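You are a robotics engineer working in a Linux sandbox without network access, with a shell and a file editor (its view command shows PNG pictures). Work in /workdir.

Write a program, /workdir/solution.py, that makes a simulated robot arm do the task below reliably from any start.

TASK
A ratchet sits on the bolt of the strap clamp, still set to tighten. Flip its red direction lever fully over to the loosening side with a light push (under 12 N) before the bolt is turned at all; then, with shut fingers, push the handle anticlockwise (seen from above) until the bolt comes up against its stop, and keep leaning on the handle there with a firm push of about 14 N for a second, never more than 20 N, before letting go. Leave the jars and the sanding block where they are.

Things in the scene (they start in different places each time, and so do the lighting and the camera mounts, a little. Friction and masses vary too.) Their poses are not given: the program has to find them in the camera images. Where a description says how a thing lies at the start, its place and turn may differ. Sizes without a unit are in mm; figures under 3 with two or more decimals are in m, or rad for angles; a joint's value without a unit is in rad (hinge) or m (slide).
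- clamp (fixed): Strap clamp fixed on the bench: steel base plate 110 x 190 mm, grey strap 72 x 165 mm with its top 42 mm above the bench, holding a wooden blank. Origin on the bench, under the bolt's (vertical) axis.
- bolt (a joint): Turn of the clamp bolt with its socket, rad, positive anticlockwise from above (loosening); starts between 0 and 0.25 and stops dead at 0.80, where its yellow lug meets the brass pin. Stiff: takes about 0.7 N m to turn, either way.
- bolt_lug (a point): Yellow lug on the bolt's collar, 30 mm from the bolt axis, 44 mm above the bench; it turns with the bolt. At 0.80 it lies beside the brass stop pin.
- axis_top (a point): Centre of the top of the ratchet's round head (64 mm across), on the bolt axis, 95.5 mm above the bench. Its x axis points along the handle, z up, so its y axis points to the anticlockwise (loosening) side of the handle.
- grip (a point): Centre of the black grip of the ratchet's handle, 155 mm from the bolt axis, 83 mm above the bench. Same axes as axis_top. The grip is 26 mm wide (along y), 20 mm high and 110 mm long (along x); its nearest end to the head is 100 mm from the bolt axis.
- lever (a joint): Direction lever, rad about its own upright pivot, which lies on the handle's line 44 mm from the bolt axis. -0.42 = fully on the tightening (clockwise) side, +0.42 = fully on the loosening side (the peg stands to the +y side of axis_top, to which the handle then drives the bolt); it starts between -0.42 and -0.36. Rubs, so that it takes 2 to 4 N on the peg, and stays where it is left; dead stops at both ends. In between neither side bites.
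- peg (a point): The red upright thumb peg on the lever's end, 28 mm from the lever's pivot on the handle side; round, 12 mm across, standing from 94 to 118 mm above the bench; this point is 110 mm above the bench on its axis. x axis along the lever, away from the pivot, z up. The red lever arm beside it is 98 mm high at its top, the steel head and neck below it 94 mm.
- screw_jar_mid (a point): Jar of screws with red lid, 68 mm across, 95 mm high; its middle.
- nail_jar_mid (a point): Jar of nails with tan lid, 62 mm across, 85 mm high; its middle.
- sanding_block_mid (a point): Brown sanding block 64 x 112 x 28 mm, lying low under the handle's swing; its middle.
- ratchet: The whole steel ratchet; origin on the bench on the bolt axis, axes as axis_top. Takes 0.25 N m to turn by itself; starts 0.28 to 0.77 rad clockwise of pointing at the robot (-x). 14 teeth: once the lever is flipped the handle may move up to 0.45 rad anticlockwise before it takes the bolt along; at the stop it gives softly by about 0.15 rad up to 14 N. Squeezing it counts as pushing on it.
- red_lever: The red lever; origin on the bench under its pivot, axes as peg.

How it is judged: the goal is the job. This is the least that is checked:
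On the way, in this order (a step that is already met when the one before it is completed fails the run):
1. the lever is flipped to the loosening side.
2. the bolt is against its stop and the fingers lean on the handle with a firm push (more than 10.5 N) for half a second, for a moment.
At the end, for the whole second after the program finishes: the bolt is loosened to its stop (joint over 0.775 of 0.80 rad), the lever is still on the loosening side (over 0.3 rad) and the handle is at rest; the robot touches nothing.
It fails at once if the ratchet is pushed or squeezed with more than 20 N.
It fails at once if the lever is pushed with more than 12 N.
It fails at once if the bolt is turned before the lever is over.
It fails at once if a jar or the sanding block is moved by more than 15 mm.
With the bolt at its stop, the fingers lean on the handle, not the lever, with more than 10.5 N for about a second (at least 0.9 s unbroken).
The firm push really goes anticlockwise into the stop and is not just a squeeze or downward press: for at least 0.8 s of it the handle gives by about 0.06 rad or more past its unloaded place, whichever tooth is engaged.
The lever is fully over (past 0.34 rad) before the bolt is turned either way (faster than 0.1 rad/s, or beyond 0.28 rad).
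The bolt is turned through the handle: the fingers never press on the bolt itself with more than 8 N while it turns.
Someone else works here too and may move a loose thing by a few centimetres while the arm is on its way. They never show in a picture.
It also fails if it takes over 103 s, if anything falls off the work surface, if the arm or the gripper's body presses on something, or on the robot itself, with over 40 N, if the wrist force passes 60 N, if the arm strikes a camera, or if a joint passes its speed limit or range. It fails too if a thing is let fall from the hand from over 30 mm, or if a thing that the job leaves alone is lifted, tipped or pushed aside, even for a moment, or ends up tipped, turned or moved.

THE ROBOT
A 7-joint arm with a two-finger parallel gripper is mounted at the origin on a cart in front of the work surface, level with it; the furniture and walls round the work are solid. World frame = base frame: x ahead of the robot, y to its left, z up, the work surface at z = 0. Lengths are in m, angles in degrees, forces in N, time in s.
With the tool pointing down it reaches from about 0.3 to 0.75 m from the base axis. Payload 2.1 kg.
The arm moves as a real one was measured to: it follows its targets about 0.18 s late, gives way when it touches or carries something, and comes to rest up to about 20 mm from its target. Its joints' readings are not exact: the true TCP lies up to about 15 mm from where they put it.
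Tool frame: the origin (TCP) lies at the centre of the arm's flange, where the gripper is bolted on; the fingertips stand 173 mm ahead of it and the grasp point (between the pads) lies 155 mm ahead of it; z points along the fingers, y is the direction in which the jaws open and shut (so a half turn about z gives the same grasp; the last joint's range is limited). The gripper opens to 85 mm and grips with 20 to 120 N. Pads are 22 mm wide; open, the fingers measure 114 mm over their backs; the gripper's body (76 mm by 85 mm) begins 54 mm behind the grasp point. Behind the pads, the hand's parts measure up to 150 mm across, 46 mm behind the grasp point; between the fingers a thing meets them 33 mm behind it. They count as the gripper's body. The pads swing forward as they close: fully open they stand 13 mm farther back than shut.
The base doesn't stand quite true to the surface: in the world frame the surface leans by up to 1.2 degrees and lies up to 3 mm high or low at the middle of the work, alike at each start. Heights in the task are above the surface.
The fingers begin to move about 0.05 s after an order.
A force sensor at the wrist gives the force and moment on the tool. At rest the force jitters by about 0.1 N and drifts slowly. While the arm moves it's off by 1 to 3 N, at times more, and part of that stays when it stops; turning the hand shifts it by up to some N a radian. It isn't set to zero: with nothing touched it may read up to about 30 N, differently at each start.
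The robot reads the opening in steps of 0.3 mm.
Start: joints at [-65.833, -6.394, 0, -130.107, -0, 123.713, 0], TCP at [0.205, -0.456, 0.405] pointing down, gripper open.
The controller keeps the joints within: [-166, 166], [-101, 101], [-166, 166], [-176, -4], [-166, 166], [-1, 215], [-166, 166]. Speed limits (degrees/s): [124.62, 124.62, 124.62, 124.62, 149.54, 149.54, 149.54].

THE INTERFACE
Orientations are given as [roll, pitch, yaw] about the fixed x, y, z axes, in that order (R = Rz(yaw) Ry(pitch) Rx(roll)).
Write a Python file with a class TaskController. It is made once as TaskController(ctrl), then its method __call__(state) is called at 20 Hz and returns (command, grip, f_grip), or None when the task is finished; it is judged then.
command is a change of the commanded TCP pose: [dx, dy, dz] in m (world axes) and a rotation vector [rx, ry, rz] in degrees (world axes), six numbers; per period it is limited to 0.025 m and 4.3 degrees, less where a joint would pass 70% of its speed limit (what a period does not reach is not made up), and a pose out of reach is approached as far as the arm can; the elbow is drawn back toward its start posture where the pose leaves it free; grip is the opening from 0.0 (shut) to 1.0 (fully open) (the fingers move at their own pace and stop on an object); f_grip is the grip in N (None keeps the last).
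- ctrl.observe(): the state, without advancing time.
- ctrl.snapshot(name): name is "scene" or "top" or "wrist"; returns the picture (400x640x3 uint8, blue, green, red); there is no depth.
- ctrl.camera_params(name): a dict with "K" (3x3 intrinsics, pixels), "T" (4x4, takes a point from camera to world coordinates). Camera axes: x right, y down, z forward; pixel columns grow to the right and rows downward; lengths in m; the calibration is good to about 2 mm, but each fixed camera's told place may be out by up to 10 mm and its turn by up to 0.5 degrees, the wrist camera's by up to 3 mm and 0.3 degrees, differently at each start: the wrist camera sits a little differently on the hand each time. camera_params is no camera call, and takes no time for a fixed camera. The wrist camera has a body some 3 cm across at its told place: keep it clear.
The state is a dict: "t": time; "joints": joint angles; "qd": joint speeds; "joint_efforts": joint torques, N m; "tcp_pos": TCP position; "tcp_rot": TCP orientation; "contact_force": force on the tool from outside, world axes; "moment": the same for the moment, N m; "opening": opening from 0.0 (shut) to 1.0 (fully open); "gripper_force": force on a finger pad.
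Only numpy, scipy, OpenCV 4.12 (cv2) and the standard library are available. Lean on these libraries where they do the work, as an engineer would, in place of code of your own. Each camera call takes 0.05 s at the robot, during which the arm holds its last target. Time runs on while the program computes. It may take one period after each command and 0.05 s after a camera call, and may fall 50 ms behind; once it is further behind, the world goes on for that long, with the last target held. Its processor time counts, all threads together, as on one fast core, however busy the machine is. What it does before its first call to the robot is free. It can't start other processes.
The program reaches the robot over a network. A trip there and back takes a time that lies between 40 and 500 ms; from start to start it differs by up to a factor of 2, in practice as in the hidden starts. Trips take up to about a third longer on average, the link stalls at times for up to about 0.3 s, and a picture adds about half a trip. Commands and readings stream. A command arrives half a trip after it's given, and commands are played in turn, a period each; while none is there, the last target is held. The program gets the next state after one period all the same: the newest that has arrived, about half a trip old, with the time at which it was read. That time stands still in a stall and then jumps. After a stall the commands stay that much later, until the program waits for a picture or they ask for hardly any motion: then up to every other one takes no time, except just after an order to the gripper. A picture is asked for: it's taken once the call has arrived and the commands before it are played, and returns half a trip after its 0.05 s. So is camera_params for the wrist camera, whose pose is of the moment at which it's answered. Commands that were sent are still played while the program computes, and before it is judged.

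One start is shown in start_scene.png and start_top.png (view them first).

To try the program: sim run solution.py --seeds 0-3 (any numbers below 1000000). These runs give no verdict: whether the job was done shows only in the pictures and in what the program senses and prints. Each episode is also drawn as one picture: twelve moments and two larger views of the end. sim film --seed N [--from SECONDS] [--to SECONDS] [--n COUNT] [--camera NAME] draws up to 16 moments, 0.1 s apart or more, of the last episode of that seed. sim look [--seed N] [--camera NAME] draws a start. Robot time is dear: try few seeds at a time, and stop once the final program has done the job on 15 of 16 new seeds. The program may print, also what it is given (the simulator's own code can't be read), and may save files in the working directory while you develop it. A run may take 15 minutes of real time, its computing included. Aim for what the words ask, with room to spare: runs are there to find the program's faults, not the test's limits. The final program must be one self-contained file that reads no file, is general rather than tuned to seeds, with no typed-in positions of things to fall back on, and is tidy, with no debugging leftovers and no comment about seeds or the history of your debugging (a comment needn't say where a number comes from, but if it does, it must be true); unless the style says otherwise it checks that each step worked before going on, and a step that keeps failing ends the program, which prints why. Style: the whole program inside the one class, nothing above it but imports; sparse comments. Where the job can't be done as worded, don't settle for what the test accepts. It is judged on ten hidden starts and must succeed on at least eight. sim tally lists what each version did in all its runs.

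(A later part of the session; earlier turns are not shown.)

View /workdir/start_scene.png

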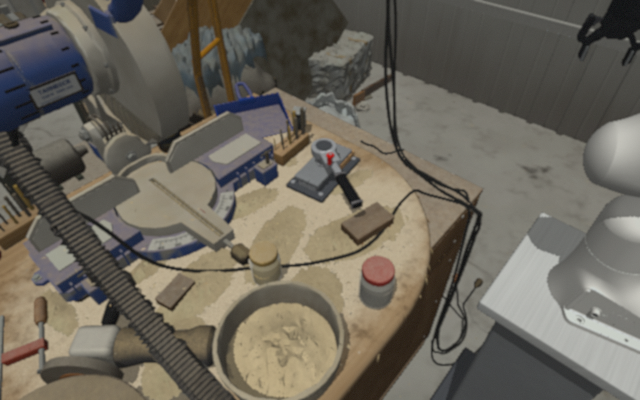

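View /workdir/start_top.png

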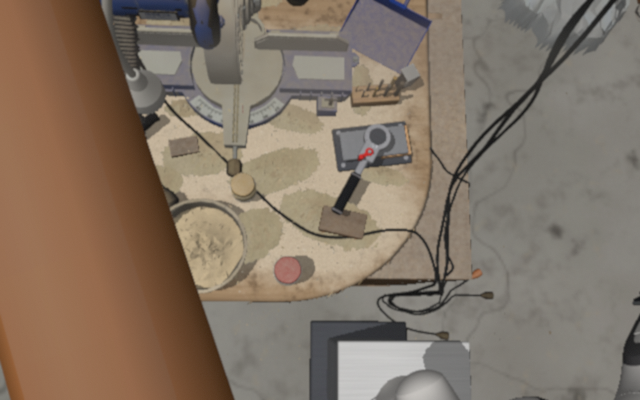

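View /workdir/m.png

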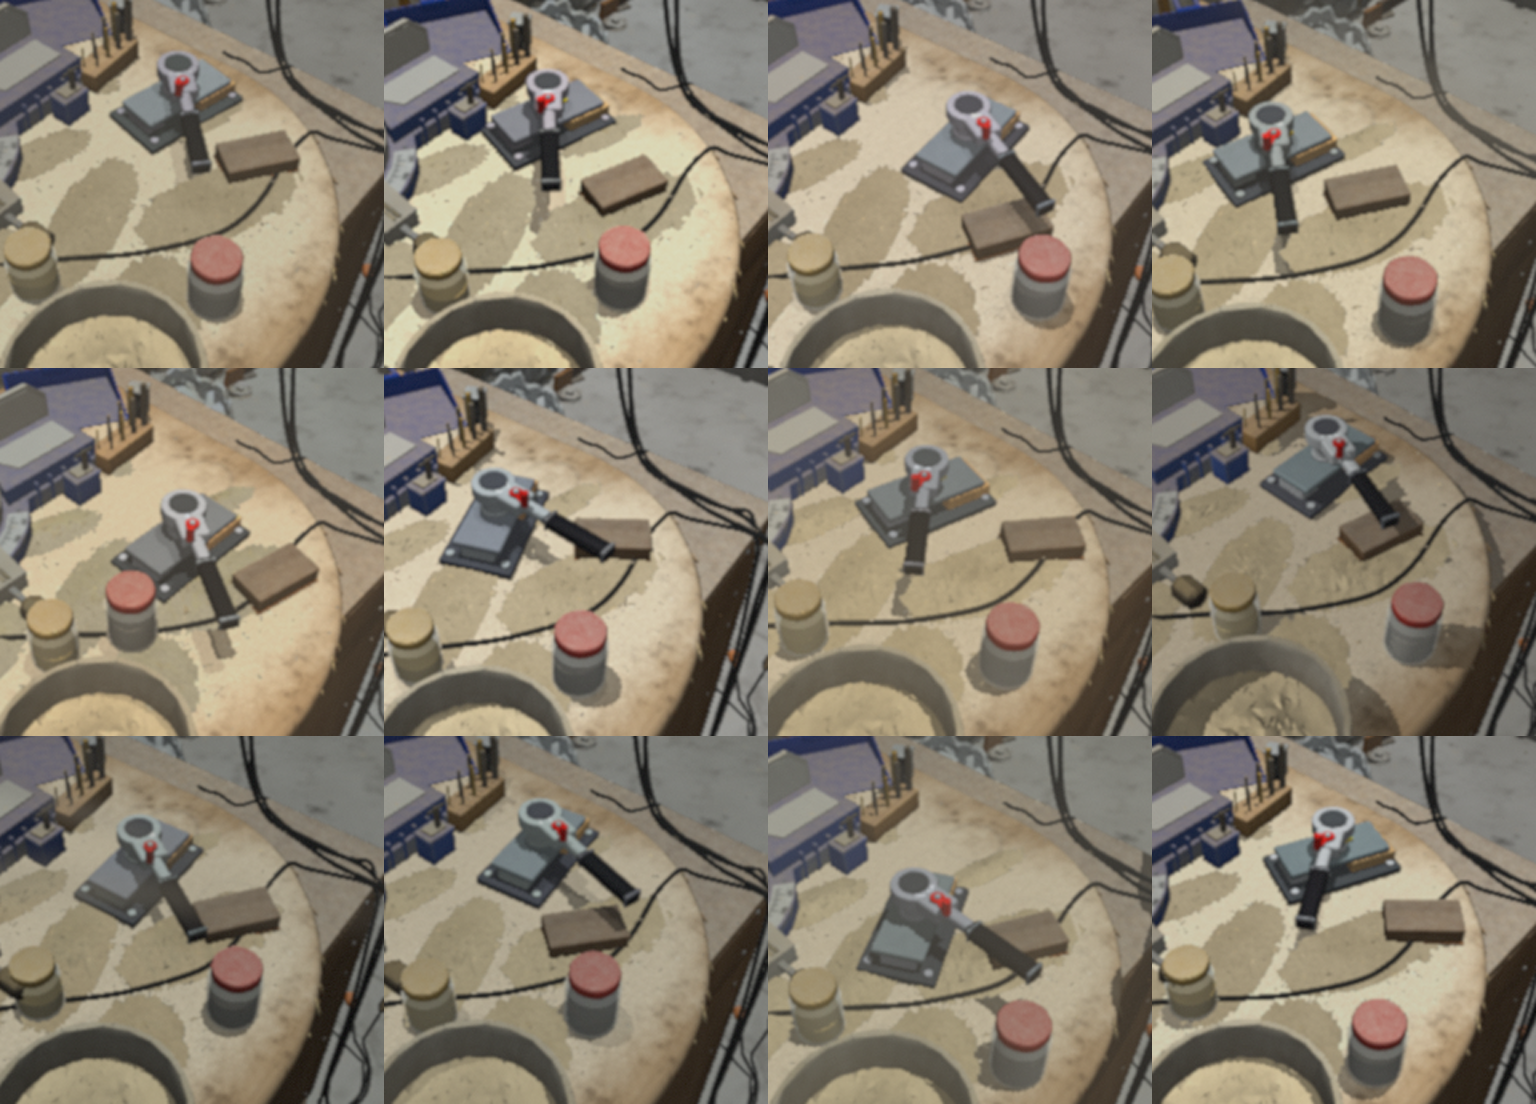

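```bash
cd /workdir; cat > u.py <<'E'
import cv2,numpy as np,pickle,glob
np.set_printoptions(precision=4,suppress=True,linewidth=160)
def bp(p,u,v,z):
    d=p['T'][:3,:3]@np.linalg.solve(p['K'],[u,v,1.]);o=p['T'][:3,3];return o+d*(z-o[2])/d[2]
def rect(im,p,z,x0=.2,x1=.85,y0=-.15,y1=.55,s=.001):
    X,Y=np.meshgrid(np.arange(x1,x0,-s),np.arange(y1,y0,-s),indexing='ij')
    P=np.stack([X,Y,X*0+z],-1);c=(P-p['T'][:3,3])@p['T'][:3,:3]@p['K'].T
    return cv2.remap(im,(c[...,0]/c[...,2]).astype('f'),(c[...,1]/c[...,2]).astype('f'),cv2.INTER_CUBIC)
E
python3 -c "
from u import *
r=[]
for f in sorted(glob.glob('d/p0*')):
    d=pickle.load(open(f,'rb'));r.append(np.hstack([rect(*d[n],.095) for n in ('top','scene')]))
cv2.imwrite('m.png',np.vstack(r))"
```

View /workdir/m.png

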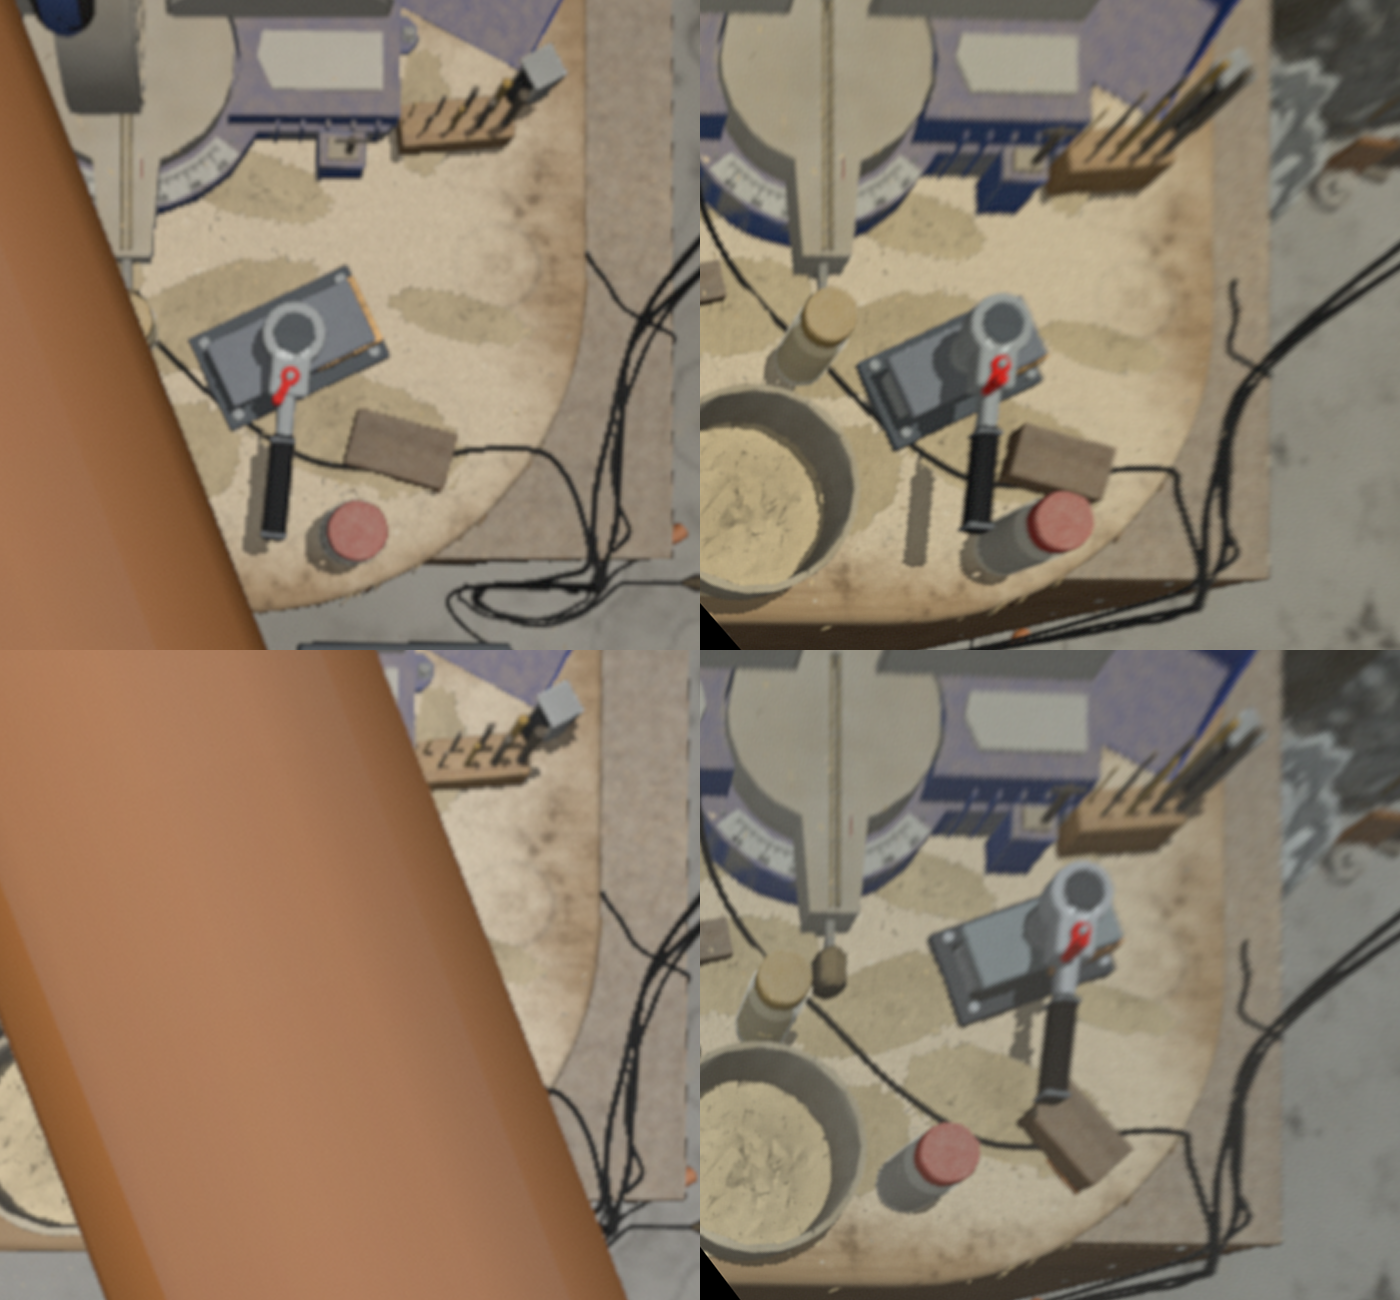

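```bash
cd /workdir; python3 -c "
from u import *
f=sorted(glob.glob('d/p0*'))[0]
d=pickle.load(open(f,'rb'))
a,pa=d['scene'];b,pb=d['top']
b=b.copy();a=a.copy()
for v in (0,40,80,120,160,200):
    row=a[v,380:500].astype(int).sum(1);u=380+row.argmin();cv2.circle(a,(int(u),v),3,(0,255,0))
    for z in np.arange(-.1,.6,.05):
        P=bp(pa,u,v,z);c=pb['K']@((P-pb['T'][:3,3])@pb['T'][:3,:3]);q=(c[:2]/c[2]).astype(int)
        cv2.circle(b,tuple(map(int,q)),2,(0,0,255) if abs(z)<.01 else (0,255,0),-1)
    print(v,u,bp(pa,u,v,0),bp(pa,u,v,.3))
cv2.imwrite('m.png',np.hstack([a,b]))"
```

View /workdir/m.png

```text
0 401 [ 1.0176 -0.7836  0.    ] [ 0.6388 -0.168   0.3   ]
40 406 [ 0.8214 -0.5276  0.    ] [ 0.5253 -0.0198  0.3   ]
80 398 [ 0.7005 -0.3052  0.    ] [0.4553 0.1089 0.3   ]
120 404 [ 0.5752 -0.1529  0.    ] [0.3828 0.197  0.3   ]
160 435 [ 0.4265 -0.0691  0.    ] [0.2968 0.2455 0.3   ]
200 491 [ 0.2611 -0.0363  0.    ] [0.2011 0.2645 0.3   ]
```

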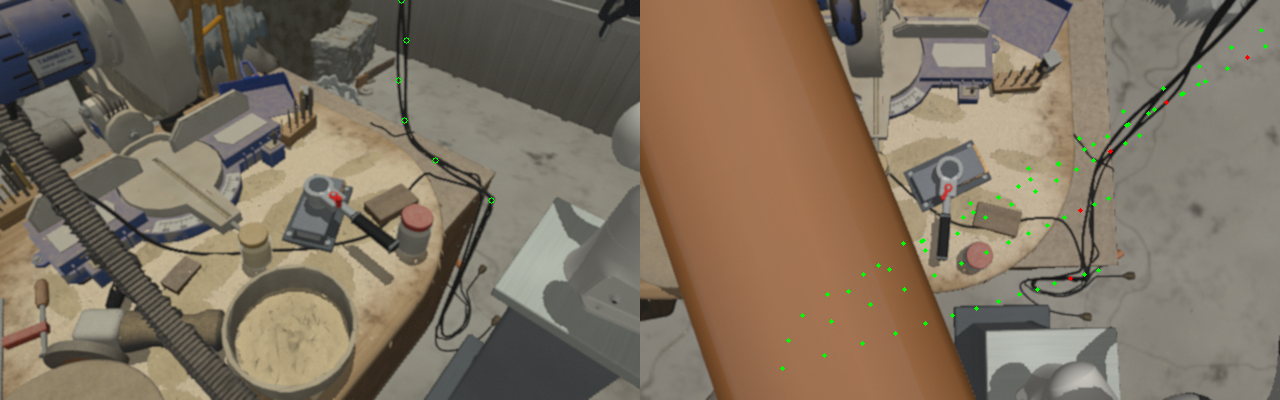

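```bash
cd /workdir; cat > probe1.py <<'E'
import numpy as np, cv2, pickle, time, os
from scipy.spatial.transform import Rotation as Rot
class TaskController:
    def __init__(s,ctrl):
        s.c=ctrl; s.g=None; s.log=[]; s.pics=[]; s.grip=1.0
    def __call__(s,st):
        s.st=st
        if s.g is None:
            s.p=np.array(st['tcp_pos']); s.R=Rot.from_euler('xyz',st['tcp_rot'],degrees=True); s.g=s.run()
        s.log.append((st,s.p.copy(),s.R.as_rotvec()))
        c=next(s.g,None)
        if c is None:
            pickle.dump((s.log,s.pics),open(f'/workdir/d/p1_{s.tag}.pk','wb')); return None
        return c,s.grip,40
    def step(s,p,R):
        c=np.r_[p-s.p,(R*s.R.inv()).as_rotvec(degrees=True)]; s.p=p.copy(); s.R=R; return c
    def move(s,p,yaw,v=.25):
        R=Rot.from_euler('xyz',[np.pi,0,yaw]); p0,R0=s.p.copy(),s.R; w=(R*R0.inv()).as_rotvec()
        n=int(max(np.linalg.norm(p-p0)/v,np.linalg.norm(w)/.6,.3)*1.5*20)
        for i in range(1,n+1):
            u=i/n;u=u*u*(3-2*u); yield s.step(p0+(p-p0)*u,Rot.from_rotvec(w*u)*R0)
    def wait(s,t):
        for i in range(int(t*20)): yield np.zeros(6)
    def pic(s,n):
        im=s.c.snapshot(n);pa=s.c.camera_params(n); s.pics.append((n,im,pa,s.c.observe(),s.p.copy())); return im,pa
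    def run(s):
        s.pic('top'); im,pa=s.pic('scene'); s.tag='%.4f'%pa['T'][0,3]; print(s.tag)
        f=im.astype('f'); red=((f[...,2]-f[...,:2].max(2))/(f[...,2]+20)>.45).astype('u1')
        n,l,stt,cen=cv2.connectedComponentsWithStats(red); T,K=pa['T'],pa['K']; best=(-1e9,)
        g=f.mean(2)
        for i in range(1,n):
            d=T[:3,:3]@np.linalg.solve(K,[*cen[i],1]);P=T[:3,3]+d*(.102-T[2,3])/d[2]
            if not(.3<np.hypot(*P[:2])<.8) or stt[i,4]>120 or stt[i,4]<8: continue
            for a in np.arange(1.5,4,.03):
                e=np.array([np.cos(a),np.sin(a),0]);y=np.array([-e[1],e[0],0]);O=P-.058*e+.006*y
                def sm(r,o):
                    Q=O+np.outer(r,e)+o*y;Q[:,2]=.088;c=(Q-T[:3,3])@T[:3,:3]@K.T;c=(c[:,:2]/c[:,2:]).round().astype(int)
                    return g[c[:,1].clip(0,399),c[:,0].clip(0,639)].mean()
                r=np.linspace(.11,.2,10);sc=min(sm(r,.03),sm(r,-.03))-2*sm(r,0)
                if sc>best[0]:best=(sc,O,a)
        print(best); _,O,a=best; e=np.array([np.cos(a),np.sin(a),0]);y=np.array([-e[1],e[0],0]);O[2]=0; Z=np.array([0,0,1.])
        yield from s.move(np.array([.42,-.15,.45]),-.7,.3)
        yield from s.move(O+.07*e+Z*.45,a-np.pi,.3); yield from s.wait(1.5); s.pic('wrist')
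        yield from s.move(O+.03*e+Z*.35,a-np.pi); yield from s.wait(1.5); s.pic('wrist'); s.pic('scene')
        s.grip=0.
        yield from s.move(O+.07*e-.035*y+Z*.33,a-np.pi); yield from s.wait(1.5); s.pic('wrist')
        for k in range(4):
            yield from s.move(s.p+y*.002,a-np.pi); yield from s.wait(.7)
        for k in range(4):
            yield from s.move(s.p-y*.002,a-np.pi); yield from s.wait(.7)
        s.pic('wrist')
E
sim run probe1.py --seeds 0-1
```

```text
seed 0: ran (23.12 s)
  peaks (forces smoothed over 0.04 s; joint_speed as a share of its limit): {'wrist_N': 1.92, 'joint_speed': 0.25}
  printed:
    0.1008
    (np.float32(28.866669), array([0.6109952 , 0.17001466, 0.102     ]), np.float64(3.0900000000000016))
seed 1: ran (22.83 s)
  peaks (forces smoothed over 0.04 s; joint_speed as a share of its limit): {'wrist_N': 1.96, 'joint_speed': 0.27}
  printed:
    0.1187
    (np.float32(28.866669), array([0.52527277, 0.24129376, 0.102     ]), np.float64(2.9400000000000013))
seed 0 drawn, picture: /workdir/pics/film_4_0.png
seed 1 drawn, picture: /workdir/pics/film_4_1.png
2 run
```

```bash
cd /workdir; python3 -c "
from u import *
import matplotlib" ; python3 -c "
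from u import *
from scipy.spatial.transform import Rotation as Rot
r=[]
for f in sorted(glob.glob('d/p1*')):
    log,pics=pickle.load(open(f,'rb'));r.append(np.vstack([p[1] for p in pics if p[0]=='wrist'][:3]))
    for n,im,pa,st,p in pics:
        if n=='wrist':
            R=Rot.from_euler('xyz',st['tcp_rot'],degrees=True).as_matrix();print(R.T@(pa['T'][:3,3]-st['tcp_pos']),Rot.from_matrix(R.T@pa['T'][:3,:3]).as_euler('xyz',degrees=True))
    for st,p,R in log[::4]: print('%.2f'%st['t'],p,np.round((st['tcp_pos']-p)*1000,1),np.round((Rot.from_euler('xyz',st['tcp_rot'],degrees=True)*Rot.from_rotvec(R).inv()).as_rotvec(degrees=True),2),np.round(st['contact_force'],1),round(st['opening'],2))
cv2.imwrite('m.png',np.hstack(r))"
```

View /workdir/m.png

```text
[-0.0753 -0.0181  0.0316] [-17.0018   0.0395 -90.038 ]
[-0.0753 -0.0181  0.0316] [-17.0018   0.0392 -90.0377]
[-0.0753 -0.0181  0.0316] [-17.0015   0.0392 -90.0378]
[-0.0753 -0.0181  0.0316] [-17.0026   0.0398 -90.0372]
0.00 [ 0.2043 -0.4553  0.4033] [0. 0. 0.] [-0.  0.  0.] [ 2.6  4.8 -8. ] 1.0
0.83 [ 0.2113 -0.4454  0.4048] [-7.  -9.9 -1.5] [ 0.    0.   -0.84] [ 2.5  4.7 -7.9] 1.0
1.02 [ 0.2302 -0.4187  0.4089] [-25.9 -36.6  -5.6] [ 0.02  0.01 -3.09] [ 2.9  4.8 -8.2] 1.0
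1.23 [ 0.2577 -0.3798  0.4148] [-47.7 -71.8 -13.2] [ 0.19  0.16 -5.6 ] [ 1.7  4.3 -8.3] 1.0
1.44 [ 0.2904 -0.3334  0.4219] [-58.2 -97.3 -20.4] [ 0.24  0.44 -6.41] [ 1.9  2.9 -8.7] 1.0
1.64 [ 0.3252 -0.2841  0.4295] [ -61.7 -108.1  -21.5] [ 0.04  0.29 -7.05] [ 2.5  4.7 -6. ] 1.0
1.84 [ 0.3588 -0.2366  0.4367] [ -60.7 -106.7  -19.8] [-0.03  0.18 -7.11] [ 2.1  4.8 -8.4] 1.0
2.03 [ 0.3879 -0.1954  0.443 ] [-56.5 -98.  -18. ] [-0.15  0.09 -6.61] [ 2.9  5.6 -7.7] 1.0
2.24 [ 0.4092 -0.1652  0.4477] [-44.3 -76.1 -15.3] [-0.35 -0.02 -4.99] [ 1.9  4.2 -7.6] 1.0
2.44 [ 0.4195 -0.1507  0.4499] [-29.8 -46.8 -14.7] [-0.65 -0.11 -2.77] [ 1.   6.5 -9.5] 1.0
2.64 [ 0.4227 -0.1429  0.45  ] [-15.7 -22.9 -10. ] [-1.   -0.28 -1.1 ] [ 1.   5.3 -8.5] 1.0
2.84 [ 0.4333 -0.1145  0.45  ] [-18.3 -35.6  -5.3] [-1.11 -0.59 -3.12] [ 0.7  5.  -8. ] 1.0
3.03 [ 0.4498 -0.0703  0.45  ] [-31.9 -72.   -4.7] [-1.06 -0.71 -7.2 ] [ 0.6  3.3 -7.3] 1.0
3.24 [ 0.4699 -0.0166  0.45  ] [-42.8 -99.8  -4.5] [ -0.95  -0.82 -10.24] [ 0.5  3.3 -7.8] 1.0
3.44 [0.4912 0.0402 0.45  ] [ -48.6 -112.7   -3.8] [ -0.98  -0.95 -11.84] [-0.4  4.  -7. ] 1.0
3.64 [0.5113 0.0939 0.45  ] [ -50.3 -111.7   -3.1] [ -0.83  -1.09 -11.97] [ -1.9   4.  -10.2] 1.0
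3.84 [0.5278 0.1381 0.45  ] [-47.8 -98.7  -2.5] [ -0.01  -1.15 -10.75] [ 0.2  4.7 -7.5] 1.0
4.04 [0.5384 0.1665 0.45  ] [-39.5 -74.1  -2.3] [ 0.36 -1.26 -7.91] [-1.4  3.9 -7. ] 1.0
4.24 [0.5411 0.1736 0.45  ] [-25.1 -37.8  -3.2] [ 0.5  -1.21 -3.63] [-1.1  3.4 -7.3] 1.0
4.43 [0.5411 0.1736 0.45  ] [-12.8 -10.1  -4.4] [ 0.7  -0.95 -0.39] [-2.1  4.1 -8.1] 1.0
4.63 [0.5411 0.1736 0.45  ] [-6.4 -0.2 -5.5] [ 0.93 -0.67  0.72] [-1.5  3.8 -8.3] 1.0
4.84 [0.5411 0.1736 0.45  ] [-4.6 -1.7 -5.1] [ 0.92 -0.6   0.53] [-1.8  3.1 -8. ] 1.0
5.04 [0.5411 0.1736 0.45  ] [-4.4 -1.9 -4.9] [ 0.87 -0.62  0.5 ] [-2.   3.  -8.3] 1.0
5.24 [0.5411 0.1736 0.45  ] [-4.4 -1.6 -5. ] [ 0.82 -0.62  0.52] [-1.9  3.1 -8. ] 1.0
5.44 [0.5411 0.1736 0.45  ] [-4.3 -1.6 -5.1] [ 0.78 -0.63  0.51] [-2.1  3.3 -7.9] 1.0
5.64 [0.5411 0.1736 0.45  ] [-4.3 -1.6 -5.1] [ 0.74 -0.64  0.49] [-1.9  3.2 -8.2] 1.0
6.44 [0.5473 0.1733 0.4344] [-10.4  -1.4  10.4] [ 0.65 -0.66  0.46] [-1.8  3.4 -8.3] 1.0
6.63 [0.566  0.1723 0.3876] [-29.   -0.5  57.1] [ 0.65 -0.66  0.45] [-1.9  3.4 -7.9] 1.0
6.84 [0.5802 0.1716 0.352 ] [-39.1  -0.6  81.4] [ 0.6  -0.12  0.39] [-1.9  2.8 -5.7] 1.0
7.04 [0.581  0.1716 0.35  ] [-22.4  -2.4  40.5] [ 0.68 -0.05  0.43] [-1.5  2.5 -7. ] 1.0
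7.23 [0.581  0.1716 0.35  ] [-8.8 -4.1 -2.8] [0.74 0.74 0.34] [ -1.4   4.4 -10.2] 1.0
7.44 [0.581  0.1716 0.35  ] [ -4.   -2.9 -10.6] [0.73 0.88 0.32] [-2.3  3.6 -8.4] 1.0
7.63 [0.581  0.1716 0.35  ] [-2.1 -0.9 -7.1] [0.7  0.39 0.45] [-1.7  3.4 -8. ] 1.0
7.84 [0.581  0.1716 0.35  ] [-1.9 -0.9 -7. ] [0.53 0.33 0.44] [-1.5  3.4 -8.1] 1.0
8.03 [0.581  0.1716 0.35  ] [-1.8 -1.1 -7.3] [0.38 0.31 0.42] [-1.8  3.1 -8.2] 1.0
8.22 [0.581  0.1716 0.35  ] [-1.8 -1.  -7.5] [0.24 0.28 0.42] [-1.7  3.3 -7.8] 1.0
9.39 [0.5797 0.1728 0.3493] [-0.3 -2.3 -6.9] [-0.11  0.18  0.41] [-2.   3.4 -8. ] 1.0
9.58 [0.5588 0.1931 0.3383] [ 20.7 -22.6   4.1] [-0.11  0.18  0.4 ] [-1.9  3.2 -8. ] 1.0
9.79 [0.5429 0.2086 0.33  ] [ 36.1 -36.3  12.4] [-0.12  0.18  0.58] [-1.8  2.6 -7.9] 0.69
9.97 [0.5429 0.2086 0.33  ] [ 28.  -21.7   6.6] [-0.21  0.46  0.97] [-2.7  3.4 -7.9] 0.36
10.18 [0.5429 0.2086 0.33  ] [ 9.5  2.  -6.6] [-0.33  0.73  1.28] [-2.7  5.1 -8.8] 0.0
10.39 [0.5429 0.2086 0.33  ] [ 5.2  4.2 -7.5] [-0.4   0.73  1.3 ] [-1.8  3.5 -8.5] 0.0
10.58 [0.5429 0.2086 0.33  ] [ 6.   1.6 -5.9] [-0.42  0.56  1.03] [-1.8  3.1 -7.8] 0.0
10.79 [0.5429 0.2086 0.33  ] [ 6.2  0.8 -5.9] [-0.48  0.55  0.95] [-2.  3. -8.] 0.0
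10.97 [0.5429 0.2086 0.33  ] [ 6.   1.  -6.1] [-0.55  0.54  0.98] [-1.7  3.1 -8. ] 0.0
11.18 [0.5429 0.2086 0.33  ] [ 6.   1.1 -6.1] [-0.63  0.51  0.99] [-2.1  3.2 -8.2] 0.0
12.00 [0.5429 0.2083 0.33  ] [ 6.   1.4 -6.3] [-0.75  0.49  0.92] [-1.8  3.3 -8.1] 0.0
12.20 [0.5428 0.2071 0.33  ] [ 6.1  2.6 -6.3] [-0.75  0.49  0.91] [-1.7  3.3 -8.1] 0.0
12.41 [0.5428 0.2066 0.33  ] [ 6.2  2.9 -6.3] [-0.75  0.49  0.86] [-2.1  3.5 -8.3] 0.0
12.61 [0.5428 0.2066 0.33  ] [ 6.2  1.9 -6.3] [-0.78  0.49  0.74] [-1.7  3.6 -8. ] 0.0
12.79 [0.5428 0.2066 0.33  ] [ 6.2  1.3 -6.2] [-0.8   0.49  0.65] [-1.6  3.6 -8.1] 0.0
13.01 [0.5428 0.2066 0.33  ] [ 6.1  1.4 -6.2] [-0.81  0.49  0.63] [-1.4  3.2 -8. ] 0.0
13.21 [0.5428 0.2061 0.33  ] [ 6.1  2.  -6.2] [-0.82  0.49  0.6 ] [-1.5  3.3 -8. ] 0.0
13.41 [0.5427 0.2048 0.33  ] [ 6.1  3.2 -6.2] [-0.83  0.49  0.57] [-1.7  3.2 -8.1] 0.0
13.60 [0.5427 0.2046 0.33  ] [ 6.1  3.1 -6.2] [-0.85  0.49  0.51] [-1.8  3.3 -8.2] 0.0
13.80 [0.5427 0.2046 0.33  ] [ 6.1  2.  -6.2] [-0.88  0.49  0.4 ] [-1.8  3.  -7.8] 0.0
14.01 [0.5427 0.2046 0.33  ] [ 6.   1.5 -6.2] [-0.89  0.48  0.33] [-1.9  3.5 -7.9] 0.0
14.21 [0.5427 0.2046 0.33  ] [ 6.   1.7 -6.2] [-0.89  0.48  0.33] [-1.7  3.4 -7.8] 0.0
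14.40 [0.5426 0.2038 0.33  ] [ 6.   2.6 -6.2] [-0.9   0.48  0.31] [-1.7  3.4 -8.1] 0.0
14.60 [0.5426 0.2027 0.33  ] [ 6.1  3.6 -6.2] [-0.9   0.47  0.29] [-1.8  3.6 -7.9] 0.0
14.80 [0.5426 0.2026 0.33  ] [ 6.1  3.1 -6.2] [-0.92  0.47  0.23] [-1.8  3.3 -8. ] 0.0
15.00 [0.5426 0.2026 0.33  ] [ 6.   2.  -6.2] [-0.94  0.47  0.12] [-1.9  3.2 -8.2] 0.0
15.20 [0.5426 0.2026 0.33  ] [ 6.   1.8 -6.2] [-0.94  0.46  0.08] [-1.9  3.2 -8. ] 0.0
15.41 [0.5426 0.2025 0.33  ] [ 5.9  2.  -6.2] [-0.94  0.46  0.09] [-1.7  3.1 -7.8] 0.0
15.61 [0.5425 0.2014 0.33  ] [ 5.9  3.1 -6.2] [-0.95  0.46  0.08] [-1.9  3.1 -8.1] 0.0
15.80 [0.5425 0.2006 0.33  ] [ 6.   3.8 -6.2] [-0.95  0.46  0.06] [-1.7  3.4 -8.2] 0.0
16.01 [0.5425 0.2006 0.33  ] [ 6.   3.  -6.2] [-0.97  0.45 -0.03] [-1.9  3.6 -7.8] 0.0
16.19 [0.5425 0.2006 0.33  ] [ 6.   2.1 -6.2] [-0.99  0.45 -0.11] [-1.4  3.4 -8.2] 0.0
16.40 [0.5425 0.2006 0.33  ] [ 5.9  2.  -6.2] [-0.98  0.45 -0.12] [-2.   3.3 -8. ] 0.0
16.60 [0.5425 0.2008 0.33  ] [ 5.8  1.8 -6.2] [-0.99  0.45 -0.12] [-1.7  3.3 -7.9] 0.0
16.81 [0.5426 0.2021 0.33  ] [ 5.7  0.6 -6.2] [-0.99  0.45 -0.13] [-1.9  3.6 -8.1] 0.0
17.01 [0.5426 0.2026 0.33  ] [ 5.7  0.2 -6.2] [-0.98  0.45 -0.12] [-1.5  3.1 -8. ] 0.0
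17.20 [0.5426 0.2026 0.33  ] [ 5.4  1.1 -6.2] [-0.97  0.44 -0.04] [-1.6  3.1 -8.1] 0.0
17.39 [0.5426 0.2026 0.33  ] [ 5.1  1.8 -6.2] [-0.96  0.44  0.02] [-1.5  3.  -8.1] 0.0
17.61 [0.5426 0.2026 0.33  ] [ 5.1  1.7 -6.2] [-0.96  0.44  0.01] [-1.8  3.4 -8.2] 0.0
17.80 [0.5426 0.2031 0.33  ] [ 5.1  1.1 -6.2] [-0.97  0.44 -0.  ] [-1.8  3.4 -8.2] 0.0
18.00 [0.5427 0.2043 0.33  ] [ 5.1 -0.1 -6.2] [-0.97  0.44 -0.  ] [-1.7  3.3 -8.1] 0.0
18.20 [0.5427 0.2046 0.33  ] [ 4.9  0.  -6.2] [-0.96  0.44  0.02] [-1.9  3.  -8.5] 0.0
18.41 [0.5427 0.2046 0.33  ] [ 4.6  1.  -6.1] [-0.94  0.44  0.11] [-1.7  3.  -7.9] 0.0
18.61 [0.5427 0.2046 0.33  ] [ 4.4  1.5 -6.1] [-0.94  0.43  0.15] [-1.8  3.  -7.9] 0.0
18.79 [0.5427 0.2046 0.33  ] [ 4.5  1.3 -6.1] [-0.94  0.43  0.14] [-1.6  3.  -7.9] 0.0
19.01 [0.5427 0.2054 0.33  ] [ 4.4  0.5 -6.1] [-0.94  0.43  0.13] [-1.7  3.1 -8.2] 0.0
19.21 [0.5428 0.2065 0.33  ] [ 4.4 -0.6 -6.1] [-0.94  0.43  0.13] [-1.7  3.1 -8.1] 0.0
19.41 [0.5428 0.2066 0.33  ] [ 4.2 -0.1 -6.1] [-0.93  0.43  0.18] [-1.8  3.1 -8.2] 0.0
19.61 [0.5428 0.2066 0.33  ] [ 3.8  0.8 -6.1] [-0.92  0.43  0.26] [-1.4  3.6 -8.2] 0.0
19.81 [0.5428 0.2066 0.33  ] [ 3.7  1.  -6.1] [-0.92  0.43  0.28] [-1.4  3.4 -7.9] 0.0
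20.01 [0.5428 0.2066 0.33  ] [ 3.8  0.8 -6.1] [-0.92  0.43  0.27] [-1.7  3.4 -8. ] 0.0
20.21 [0.5429 0.2077 0.33  ] [ 3.7 -0.3 -6.1] [-0.92  0.43  0.26] [-1.6  3.5 -7.9] 0.0
20.41 [0.5429 0.2086 0.33  ] [ 3.7 -1.  -6.1] [-0.92  0.43  0.27] [-1.7  3.6 -7.8] 0.0
20.61 [0.5429 0.2086 0.33  ] [ 3.4 -0.3 -6.1] [-0.91  0.42  0.33] [-1.3  3.3 -8. ] 0.0
20.80 [0.5429 0.2086 0.33  ] [ 3.1  0.5 -6.1] [-0.9   0.42  0.41] [-1.6  3.2 -8. ] 0.0
21.01 [0.5429 0.2086 0.33  ] [ 3.1  0.6 -6.1] [-0.89  0.42  0.42] [-1.8  3.3 -8. ] 0.0
[-0.0753 -0.0181  0.0316] [-17.0015   0.0399 -90.037 ]
[-0.0753 -0.0181  0.0316] [-17.0023   0.0394 -90.037 ]
[-0.0753 -0.0181  0.0316] [-17.0017   0.0392 -90.0374]
[-0.0753 -0.0181  0.0316] [-17.0027   0.0397 -90.0378]
0.00 [ 0.2043 -0.4553  0.4033] [0. 0. 0.] [ 0. -0. -0.] [ 0.7 -4.7 -2.1] 1.0
0.72 [ 0.2113 -0.4454  0.4048] [-7.  -9.9 -1.5] [ 0.01  0.   -0.84] [ 0.7 -4.7 -2. ] 1.0
0.93 [ 0.2302 -0.4187  0.4089] [-25.7 -36.5  -5.7] [ 0.03  0.02 -3.06] [ 0.  -4.7 -2.1] 1.0
1.13 [ 0.2577 -0.3798  0.4148] [-43.7 -68.7 -13.8] [ 0.26  0.24 -5.04] [-0.7 -5.1 -2.6] 1.0
1.33 [ 0.2904 -0.3334  0.4219] [-52.2 -90.6 -19.5] [ 0.17  0.41 -5.71] [ 1.6 -5.1 -1.6] 1.0
1.53 [ 0.3252 -0.2841  0.4295] [-54.6 -98.5 -19.7] [ 0.02  0.26 -6.26] [ 0.3 -3.9 -1.8] 1.0
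1.73 [ 0.3588 -0.2366  0.4367] [-53.4 -95.9 -17.9] [-0.05  0.15 -6.26] [ 0.9 -3.6 -2.8] 1.0
1.93 [ 0.3879 -0.1954  0.443 ] [-49.5 -87.3 -16.3] [-0.19  0.07 -5.75] [ 2.6 -4.  -1.5] 1.0
2.13 [ 0.4092 -0.1652  0.4477] [-38.5 -66.2 -14.5] [-0.41 -0.05 -4.22] [ 0.2 -1.6 -2.3] 1.0
2.33 [ 0.4195 -0.1507  0.4499] [-25.5 -39.  -14.1] [-0.71 -0.12 -2.15] [ 2.  -3.2 -1.8] 1.0
2.53 [ 0.4206 -0.1435  0.45  ] [-11.2 -17.6  -8.8] [-1.05 -0.34 -0.37] [ 1.5 -2.  -1.7] 1.0
2.73 [ 0.423  -0.1171  0.45  ] [ -7.5 -31.9  -5. ] [-1.12 -0.59 -1.27] [ 1.8 -3.9 -1.7] 1.0
2.93 [ 0.4268 -0.0749  0.45  ] [ -8.5 -65.   -5. ] [-0.97 -0.52 -3.39] [ 0.9 -4.4 -1.3] 1.0
3.12 [ 0.4316 -0.0218  0.45  ] [ -6.4 -93.2  -5.5] [-0.7  -0.29 -5.2 ] [ 1.7 -4.8 -1.2] 1.0
3.33 [0.437  0.0375 0.45  ] [  -2.9 -109.    -6.3] [-0.26 -0.12 -6.29] [ 1.5 -3.2 -3.1] 1.0
3.53 [0.4424 0.0979 0.45  ] [  -2.8 -110.6   -6.4] [-0.23 -0.14 -6.55] [-1.3 -3.3 -2.4] 1.0
3.73 [0.4476 0.1547 0.45  ] [  -8.8 -108.9   -7.4] [-0.56 -0.14 -6.58] [ 3.3 -2.  -3.9] 1.0
3.93 [0.452 0.203 0.45 ] [-16.3 -95.2  -3.2] [-0.95 -0.83 -5.71] [-0.6 -2.3 -5. ] 1.0
4.13 [0.4551 0.2379 0.45  ] [-18.4 -75.5  -1.3] [-0.24 -0.85 -4.48] [ 2.1 -1.3 -1.6] 1.0
4.33 [0.4566 0.2546 0.45  ] [-15.6 -47.9  -1.8] [ 0.14 -0.56 -2.49] [ 1.6 -2.4 -0.9] 1.0
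4.53 [0.4567 0.2553 0.45  ] [-10.6 -17.5  -3.1] [ 0.31 -0.37 -0.28] [ 2.7 -1.5 -1.6] 1.0
4.73 [0.4567 0.2553 0.45  ] [-7.3 -2.8 -4.5] [ 0.49 -0.21  0.75] [ 2.2 -1.5 -1.8] 1.0
4.92 [0.4567 0.2553 0.45  ] [-5.2 -2.9 -4.6] [ 0.6  -0.15  0.83] [ 1.8 -2.2 -2.2] 1.0
5.13 [0.4567 0.2553 0.45  ] [-4.8 -3.8 -4. ] [ 0.66 -0.19  0.84] [ 2.2 -2.1 -1.9] 1.0
5.33 [0.4567 0.2553 0.45  ] [-5.  -3.5 -3.7] [ 0.68 -0.2   0.87] [ 1.8 -1.9 -2. ] 1.0
5.53 [0.4567 0.2553 0.45  ] [-5.  -3.5 -3.8] [ 0.7  -0.17  0.88] [ 2.  -2.1 -1.7] 1.0
5.72 [0.4567 0.2553 0.45  ] [-5.  -3.6 -3.9] [ 0.71 -0.14  0.88] [ 1.8 -2.1 -2. ] 1.0
6.42 [0.4575 0.2552 0.448 ] [-5.7 -3.5 -2.1] [ 0.76 -0.08  0.88] [ 1.8 -2.  -1.8] 1.0
6.62 [0.4714 0.2523 0.4124] [-19.6  -0.7  33.5] [ 0.76 -0.08  0.87] [ 1.8 -1.9 -1.8] 1.0
6.81 [0.4898 0.2486 0.3656] [-36.4   2.4  76.9] [0.55 0.11 0.89] [ 1.  -1.7 -2. ] 1.0
7.02 [0.4959 0.2473 0.35  ] [-26.7   1.4  63.2] [ 0.56 -0.16  0.81] [ 1.4 -2.3 -1.2] 1.0
7.22 [0.4959 0.2473 0.35  ] [-6.4 -3.  11.3] [0.55 0.47 0.48] [ 2.2 -3.2 -4.9] 1.0
7.42 [0.4959 0.2473 0.35  ] [ -1.   -4.1 -10.8] [0.46 1.22 0.31] [ 2.1 -2.4 -3.5] 1.0
7.62 [0.4959 0.2473 0.35  ] [-0.9 -1.4 -8.8] [0.48 0.94 0.56] [ 1.8 -2.  -2.2] 1.0
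7.82 [0.4959 0.2473 0.35  ] [-0.8 -0.8 -8.2] [0.44 0.83 0.61] [ 1.9 -2.2 -1.5] 1.0
8.03 [0.4959 0.2473 0.35  ] [-0.6 -1.2 -8.4] [0.35 0.81 0.56] [ 2.  -2.1 -2. ] 1.0
8.22 [0.4959 0.2473 0.35  ] [-0.6 -1.2 -8.5] [0.27 0.78 0.56] [ 1.9 -2.3 -1.8] 1.0
8.43 [0.4959 0.2473 0.35  ] [-0.6 -1.1 -8.5] [0.2  0.75 0.56] [ 1.9 -2.4 -2. ] 1.0
9.44 [0.4875 0.2583 0.3448] [  7.9 -12.1  -3.4] [0.07 0.69 0.55] [ 1.8 -2.1 -2. ] 1.0
9.65 [0.4678 0.2843 0.3325] [ 27.4 -37.5   8.9] [0.07 0.69 0.62] [ 2.4 -3.  -1.9] 0.82
9.85 [0.4637 0.2896 0.33  ] [ 23.5 -29.   10.1] [0.06 0.68 0.76] [ 2.8 -3.2 -1. ] 0.47
10.05 [0.4637 0.2896 0.33  ] [ 4.3 -3.6  2.3] [0.08 0.68 0.93] [ 2.6 -0.6 -1.4] 0.1
10.24 [0.4637 0.2896 0.33  ] [-1.2  2.1 -0.8] [0.04 0.76 1.06] [ 2.1 -2.1 -1.9] 0.0
10.45 [0.4637 0.2896 0.33  ] [ 0.3 -0.2 -0.8] [0.02 0.72 0.77] [ 2.1 -2.  -1.6] 0.0
10.65 [0.4637 0.2896 0.33  ] [ 0.9 -1.2 -0.8] [-0.01  0.7   0.65] [ 2.1 -2.1 -2. ] 0.0
10.84 [0.4637 0.2896 0.33  ] [ 0.7 -1.  -0.9] [-0.05  0.68  0.67] [ 2.  -2.  -2.1] 0.0
11.04 [0.4637 0.2896 0.33  ] [ 0.7 -0.8 -0.9] [-0.1   0.65  0.69] [ 2.  -2.2 -2.1] 0.0
11.25 [0.4637 0.2896 0.33  ] [ 0.7 -0.9 -0.9] [-0.14  0.62  0.69] [ 2.2 -2.  -2.1] 0.0
11.95 [0.4635 0.2888 0.33  ] [ 0.9 -0.1 -1. ] [-0.22  0.58  0.68] [ 2.  -2.3 -2.1] 0.0
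12.15 [0.4633 0.2877 0.33  ] [ 1.2  0.9 -1. ] [-0.23  0.58  0.67] [ 2.1 -2.1 -2.4] 0.0
12.35 [0.4633 0.2876 0.33  ] [ 1.5  0.5 -1.1] [-0.26  0.56  0.61] [ 2.2 -2.3 -2.1] 0.0
12.55 [0.4633 0.2876 0.33  ] [ 1.8 -0.1 -1.1] [-0.3   0.54  0.54] [ 2.  -2.1 -1.6] 0.0
12.74 [0.4633 0.2876 0.33  ] [ 1.8 -0.1 -1.1] [-0.33  0.53  0.54] [ 1.8 -2.1 -1.6] 0.0
12.95 [0.4633 0.2876 0.33  ] [ 1.8  0.  -1.2] [-0.36  0.51  0.55] [ 1.8 -1.8 -1.5] 0.0
13.15 [0.4631 0.2865 0.33  ] [ 2.   1.1 -1.2] [-0.38  0.5   0.55] [ 1.8 -2.  -1.8] 0.0
13.35 [0.4629 0.2857 0.33  ] [ 2.2  1.8 -1.3] [-0.41  0.5   0.53] [ 2.1 -1.9 -1.8] 0.0
13.55 [0.4629 0.2857 0.33  ] [ 2.4  1.  -1.7] [-0.45  0.51  0.45] [ 2.1 -1.9 -1.8] 0.0
13.75 [0.4629 0.2857 0.33  ] [ 2.5  0.4 -2. ] [-0.48  0.51  0.4 ] [ 2.1 -2.  -2. ] 0.0
13.95 [0.4629 0.2857 0.33  ] [ 2.4  0.5 -2.1] [-0.5  0.5  0.4] [ 1.9 -1.9 -2.2] 0.0
14.14 [0.4628 0.2854 0.33  ] [ 2.5  0.8 -2.1] [-0.52  0.49  0.41] [ 1.8 -1.9 -2.1] 0.0
14.34 [0.4626 0.2842 0.33  ] [ 2.7  2.  -2.1] [-0.53  0.48  0.41] [ 1.9 -1.8 -2. ] 0.0
14.55 [0.4625 0.2837 0.33  ] [ 2.9  2.2 -2.2] [-0.55  0.48  0.38] [ 1.8 -1.8 -2.2] 0.0
14.74 [0.4625 0.2837 0.33  ] [ 3.1  1.4 -2.7] [-0.58  0.49  0.3 ] [ 1.9 -2.2 -1.8] 0.0
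14.95 [0.4625 0.2837 0.33  ] [ 3.1  0.9 -2.9] [-0.6   0.49  0.26] [ 2.  -2.  -2.1] 0.0
15.15 [0.4625 0.2837 0.33  ] [ 3.1  1.  -3. ] [-0.61  0.49  0.27] [ 1.8 -2.1 -2.2] 0.0
15.34 [0.4624 0.2832 0.33  ] [ 3.1  1.6 -3. ] [-0.62  0.48  0.27] [ 2.  -2.  -2.3] 0.0
15.55 [0.4621 0.282  0.33  ] [ 3.4  2.7 -3. ] [-0.63  0.47  0.27] [ 1.9 -2.1 -2. ] 0.0
15.75 [0.4621 0.2818 0.33  ] [ 3.6  2.5 -3.2] [-0.65  0.48  0.22] [ 1.7 -1.7 -2.4] 0.0
15.94 [0.4621 0.2818 0.33  ] [ 3.7  1.7 -3.7] [-0.67  0.5   0.14] [ 2.  -2.2 -2.1] 0.0
16.15 [0.4621 0.2818 0.33  ] [ 3.7  1.5 -3.8] [-0.68  0.5   0.12] [ 1.9 -2.1 -2. ] 0.0
16.34 [0.4621 0.2818 0.33  ] [ 3.7  1.6 -3.8] [-0.69  0.49  0.13] [ 1.8 -2.2 -2.1] 0.0
16.54 [0.4623 0.2826 0.33  ] [ 3.5  0.8 -3.8] [-0.69  0.49  0.13] [ 1.6 -2.2 -1.9] 0.0
16.75 [0.4625 0.2837 0.33  ] [ 3.3 -0.3 -3.8] [-0.7   0.48  0.14] [ 1.5 -2.1 -1.8] 0.0
16.95 [0.4625 0.2837 0.33  ] [ 3.   0.2 -3.8] [-0.69  0.47  0.2 ] [ 1.6 -2.3 -1.8] 0.0
17.15 [0.4625 0.2837 0.33  ] [ 2.6  0.8 -3.8] [-0.69  0.46  0.28] [ 2.  -2.  -2.1] 0.0
17.35 [0.4625 0.2837 0.33  ] [ 2.6  0.9 -3.8] [-0.69  0.45  0.28] [ 1.9 -2.  -2.4] 0.0
17.55 [0.4625 0.2838 0.33  ] [ 2.6  0.7 -3.8] [-0.7   0.45  0.27] [ 1.9 -2.1 -2.1] 0.0
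17.75 [0.4627 0.2849 0.33  ] [ 2.4 -0.4 -3.8] [-0.7   0.45  0.27] [ 2.1 -2.2 -1.9] 0.0
17.95 [0.4629 0.2857 0.33  ] [ 2.2 -1.  -3.8] [-0.7   0.44  0.29] [ 1.9 -2.  -2.1] 0.0
18.15 [0.4629 0.2857 0.33  ] [ 1.8 -0.4 -3.8] [-0.69  0.42  0.36] [ 2.  -2.1 -2.2] 0.0
18.35 [0.4629 0.2857 0.33  ] [ 1.5  0.1 -3.7] [-0.69  0.42  0.42] [ 2.2 -2.3 -2. ] 0.0
18.55 [0.4629 0.2857 0.33  ] [ 1.6  0.  -3.7] [-0.69  0.41  0.41] [ 1.9 -2.2 -1.9] 0.0
18.75 [0.4629 0.2859 0.33  ] [ 1.6 -0.3 -3.7] [-0.7   0.41  0.41] [ 2.  -2.4 -1.9] 0.0
18.95 [0.4632 0.2871 0.33  ] [ 1.3 -1.5 -3.7] [-0.7   0.41  0.41] [ 2.2 -2.3 -2.1] 0.0
19.13 [0.4633 0.2876 0.33  ] [ 1.1 -1.8 -3.7] [-0.7   0.4   0.43] [ 2.1 -2.6 -2. ] 0.0
19.35 [0.4633 0.2876 0.33  ] [ 0.7 -1.  -3.7] [-0.69  0.38  0.52] [ 2.1 -2.2 -2.2] 0.0
19.55 [0.4633 0.2876 0.33  ] [ 0.5 -0.7 -3.7] [-0.69  0.38  0.56] [ 2.2 -2.2 -2.2] 0.0
19.75 [0.4633 0.2876 0.33  ] [ 0.6 -0.8 -3.7] [-0.69  0.38  0.55] [ 2.  -2.5 -2.1] 0.0
19.94 [0.4634 0.2881 0.33  ] [ 0.5 -1.3 -3.7] [-0.69  0.38  0.55] [ 2.  -2.4 -2.2] 0.0
20.15 [0.4636 0.2894 0.33  ] [ 0.2 -2.5 -3.7] [-0.69  0.37  0.55] [ 1.9 -2.5 -2.3] 0.0
20.35 [0.4637 0.2896 0.33  ] [-0.1 -2.4 -3.7] [-0.69  0.36  0.6 ] [ 2.1 -2.4 -2.3] 0.0
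20.55 [0.4637 0.2896 0.33  ] [-0.4 -1.7 -3.7] [-0.68  0.35  0.68] [ 2.1 -2.4 -2.1] 0.0
20.74 [0.4637 0.2896 0.33  ] [-0.5 -1.5 -3.6] [-0.68  0.35  0.7 ] [ 2.1 -2.4 -2. ] 0.0
20.95 [0.4637 0.2896 0.33  ] [-0.5 -1.6 -3.6] [-0.68  0.34  0.69] [ 2.  -2.7 -2.1] 0.0
Traceback (most recent call last):
  File "<string>", line 3, in <module>
    import matplotlib
ModuleNotFoundError: No module named 'matplotlib'
```

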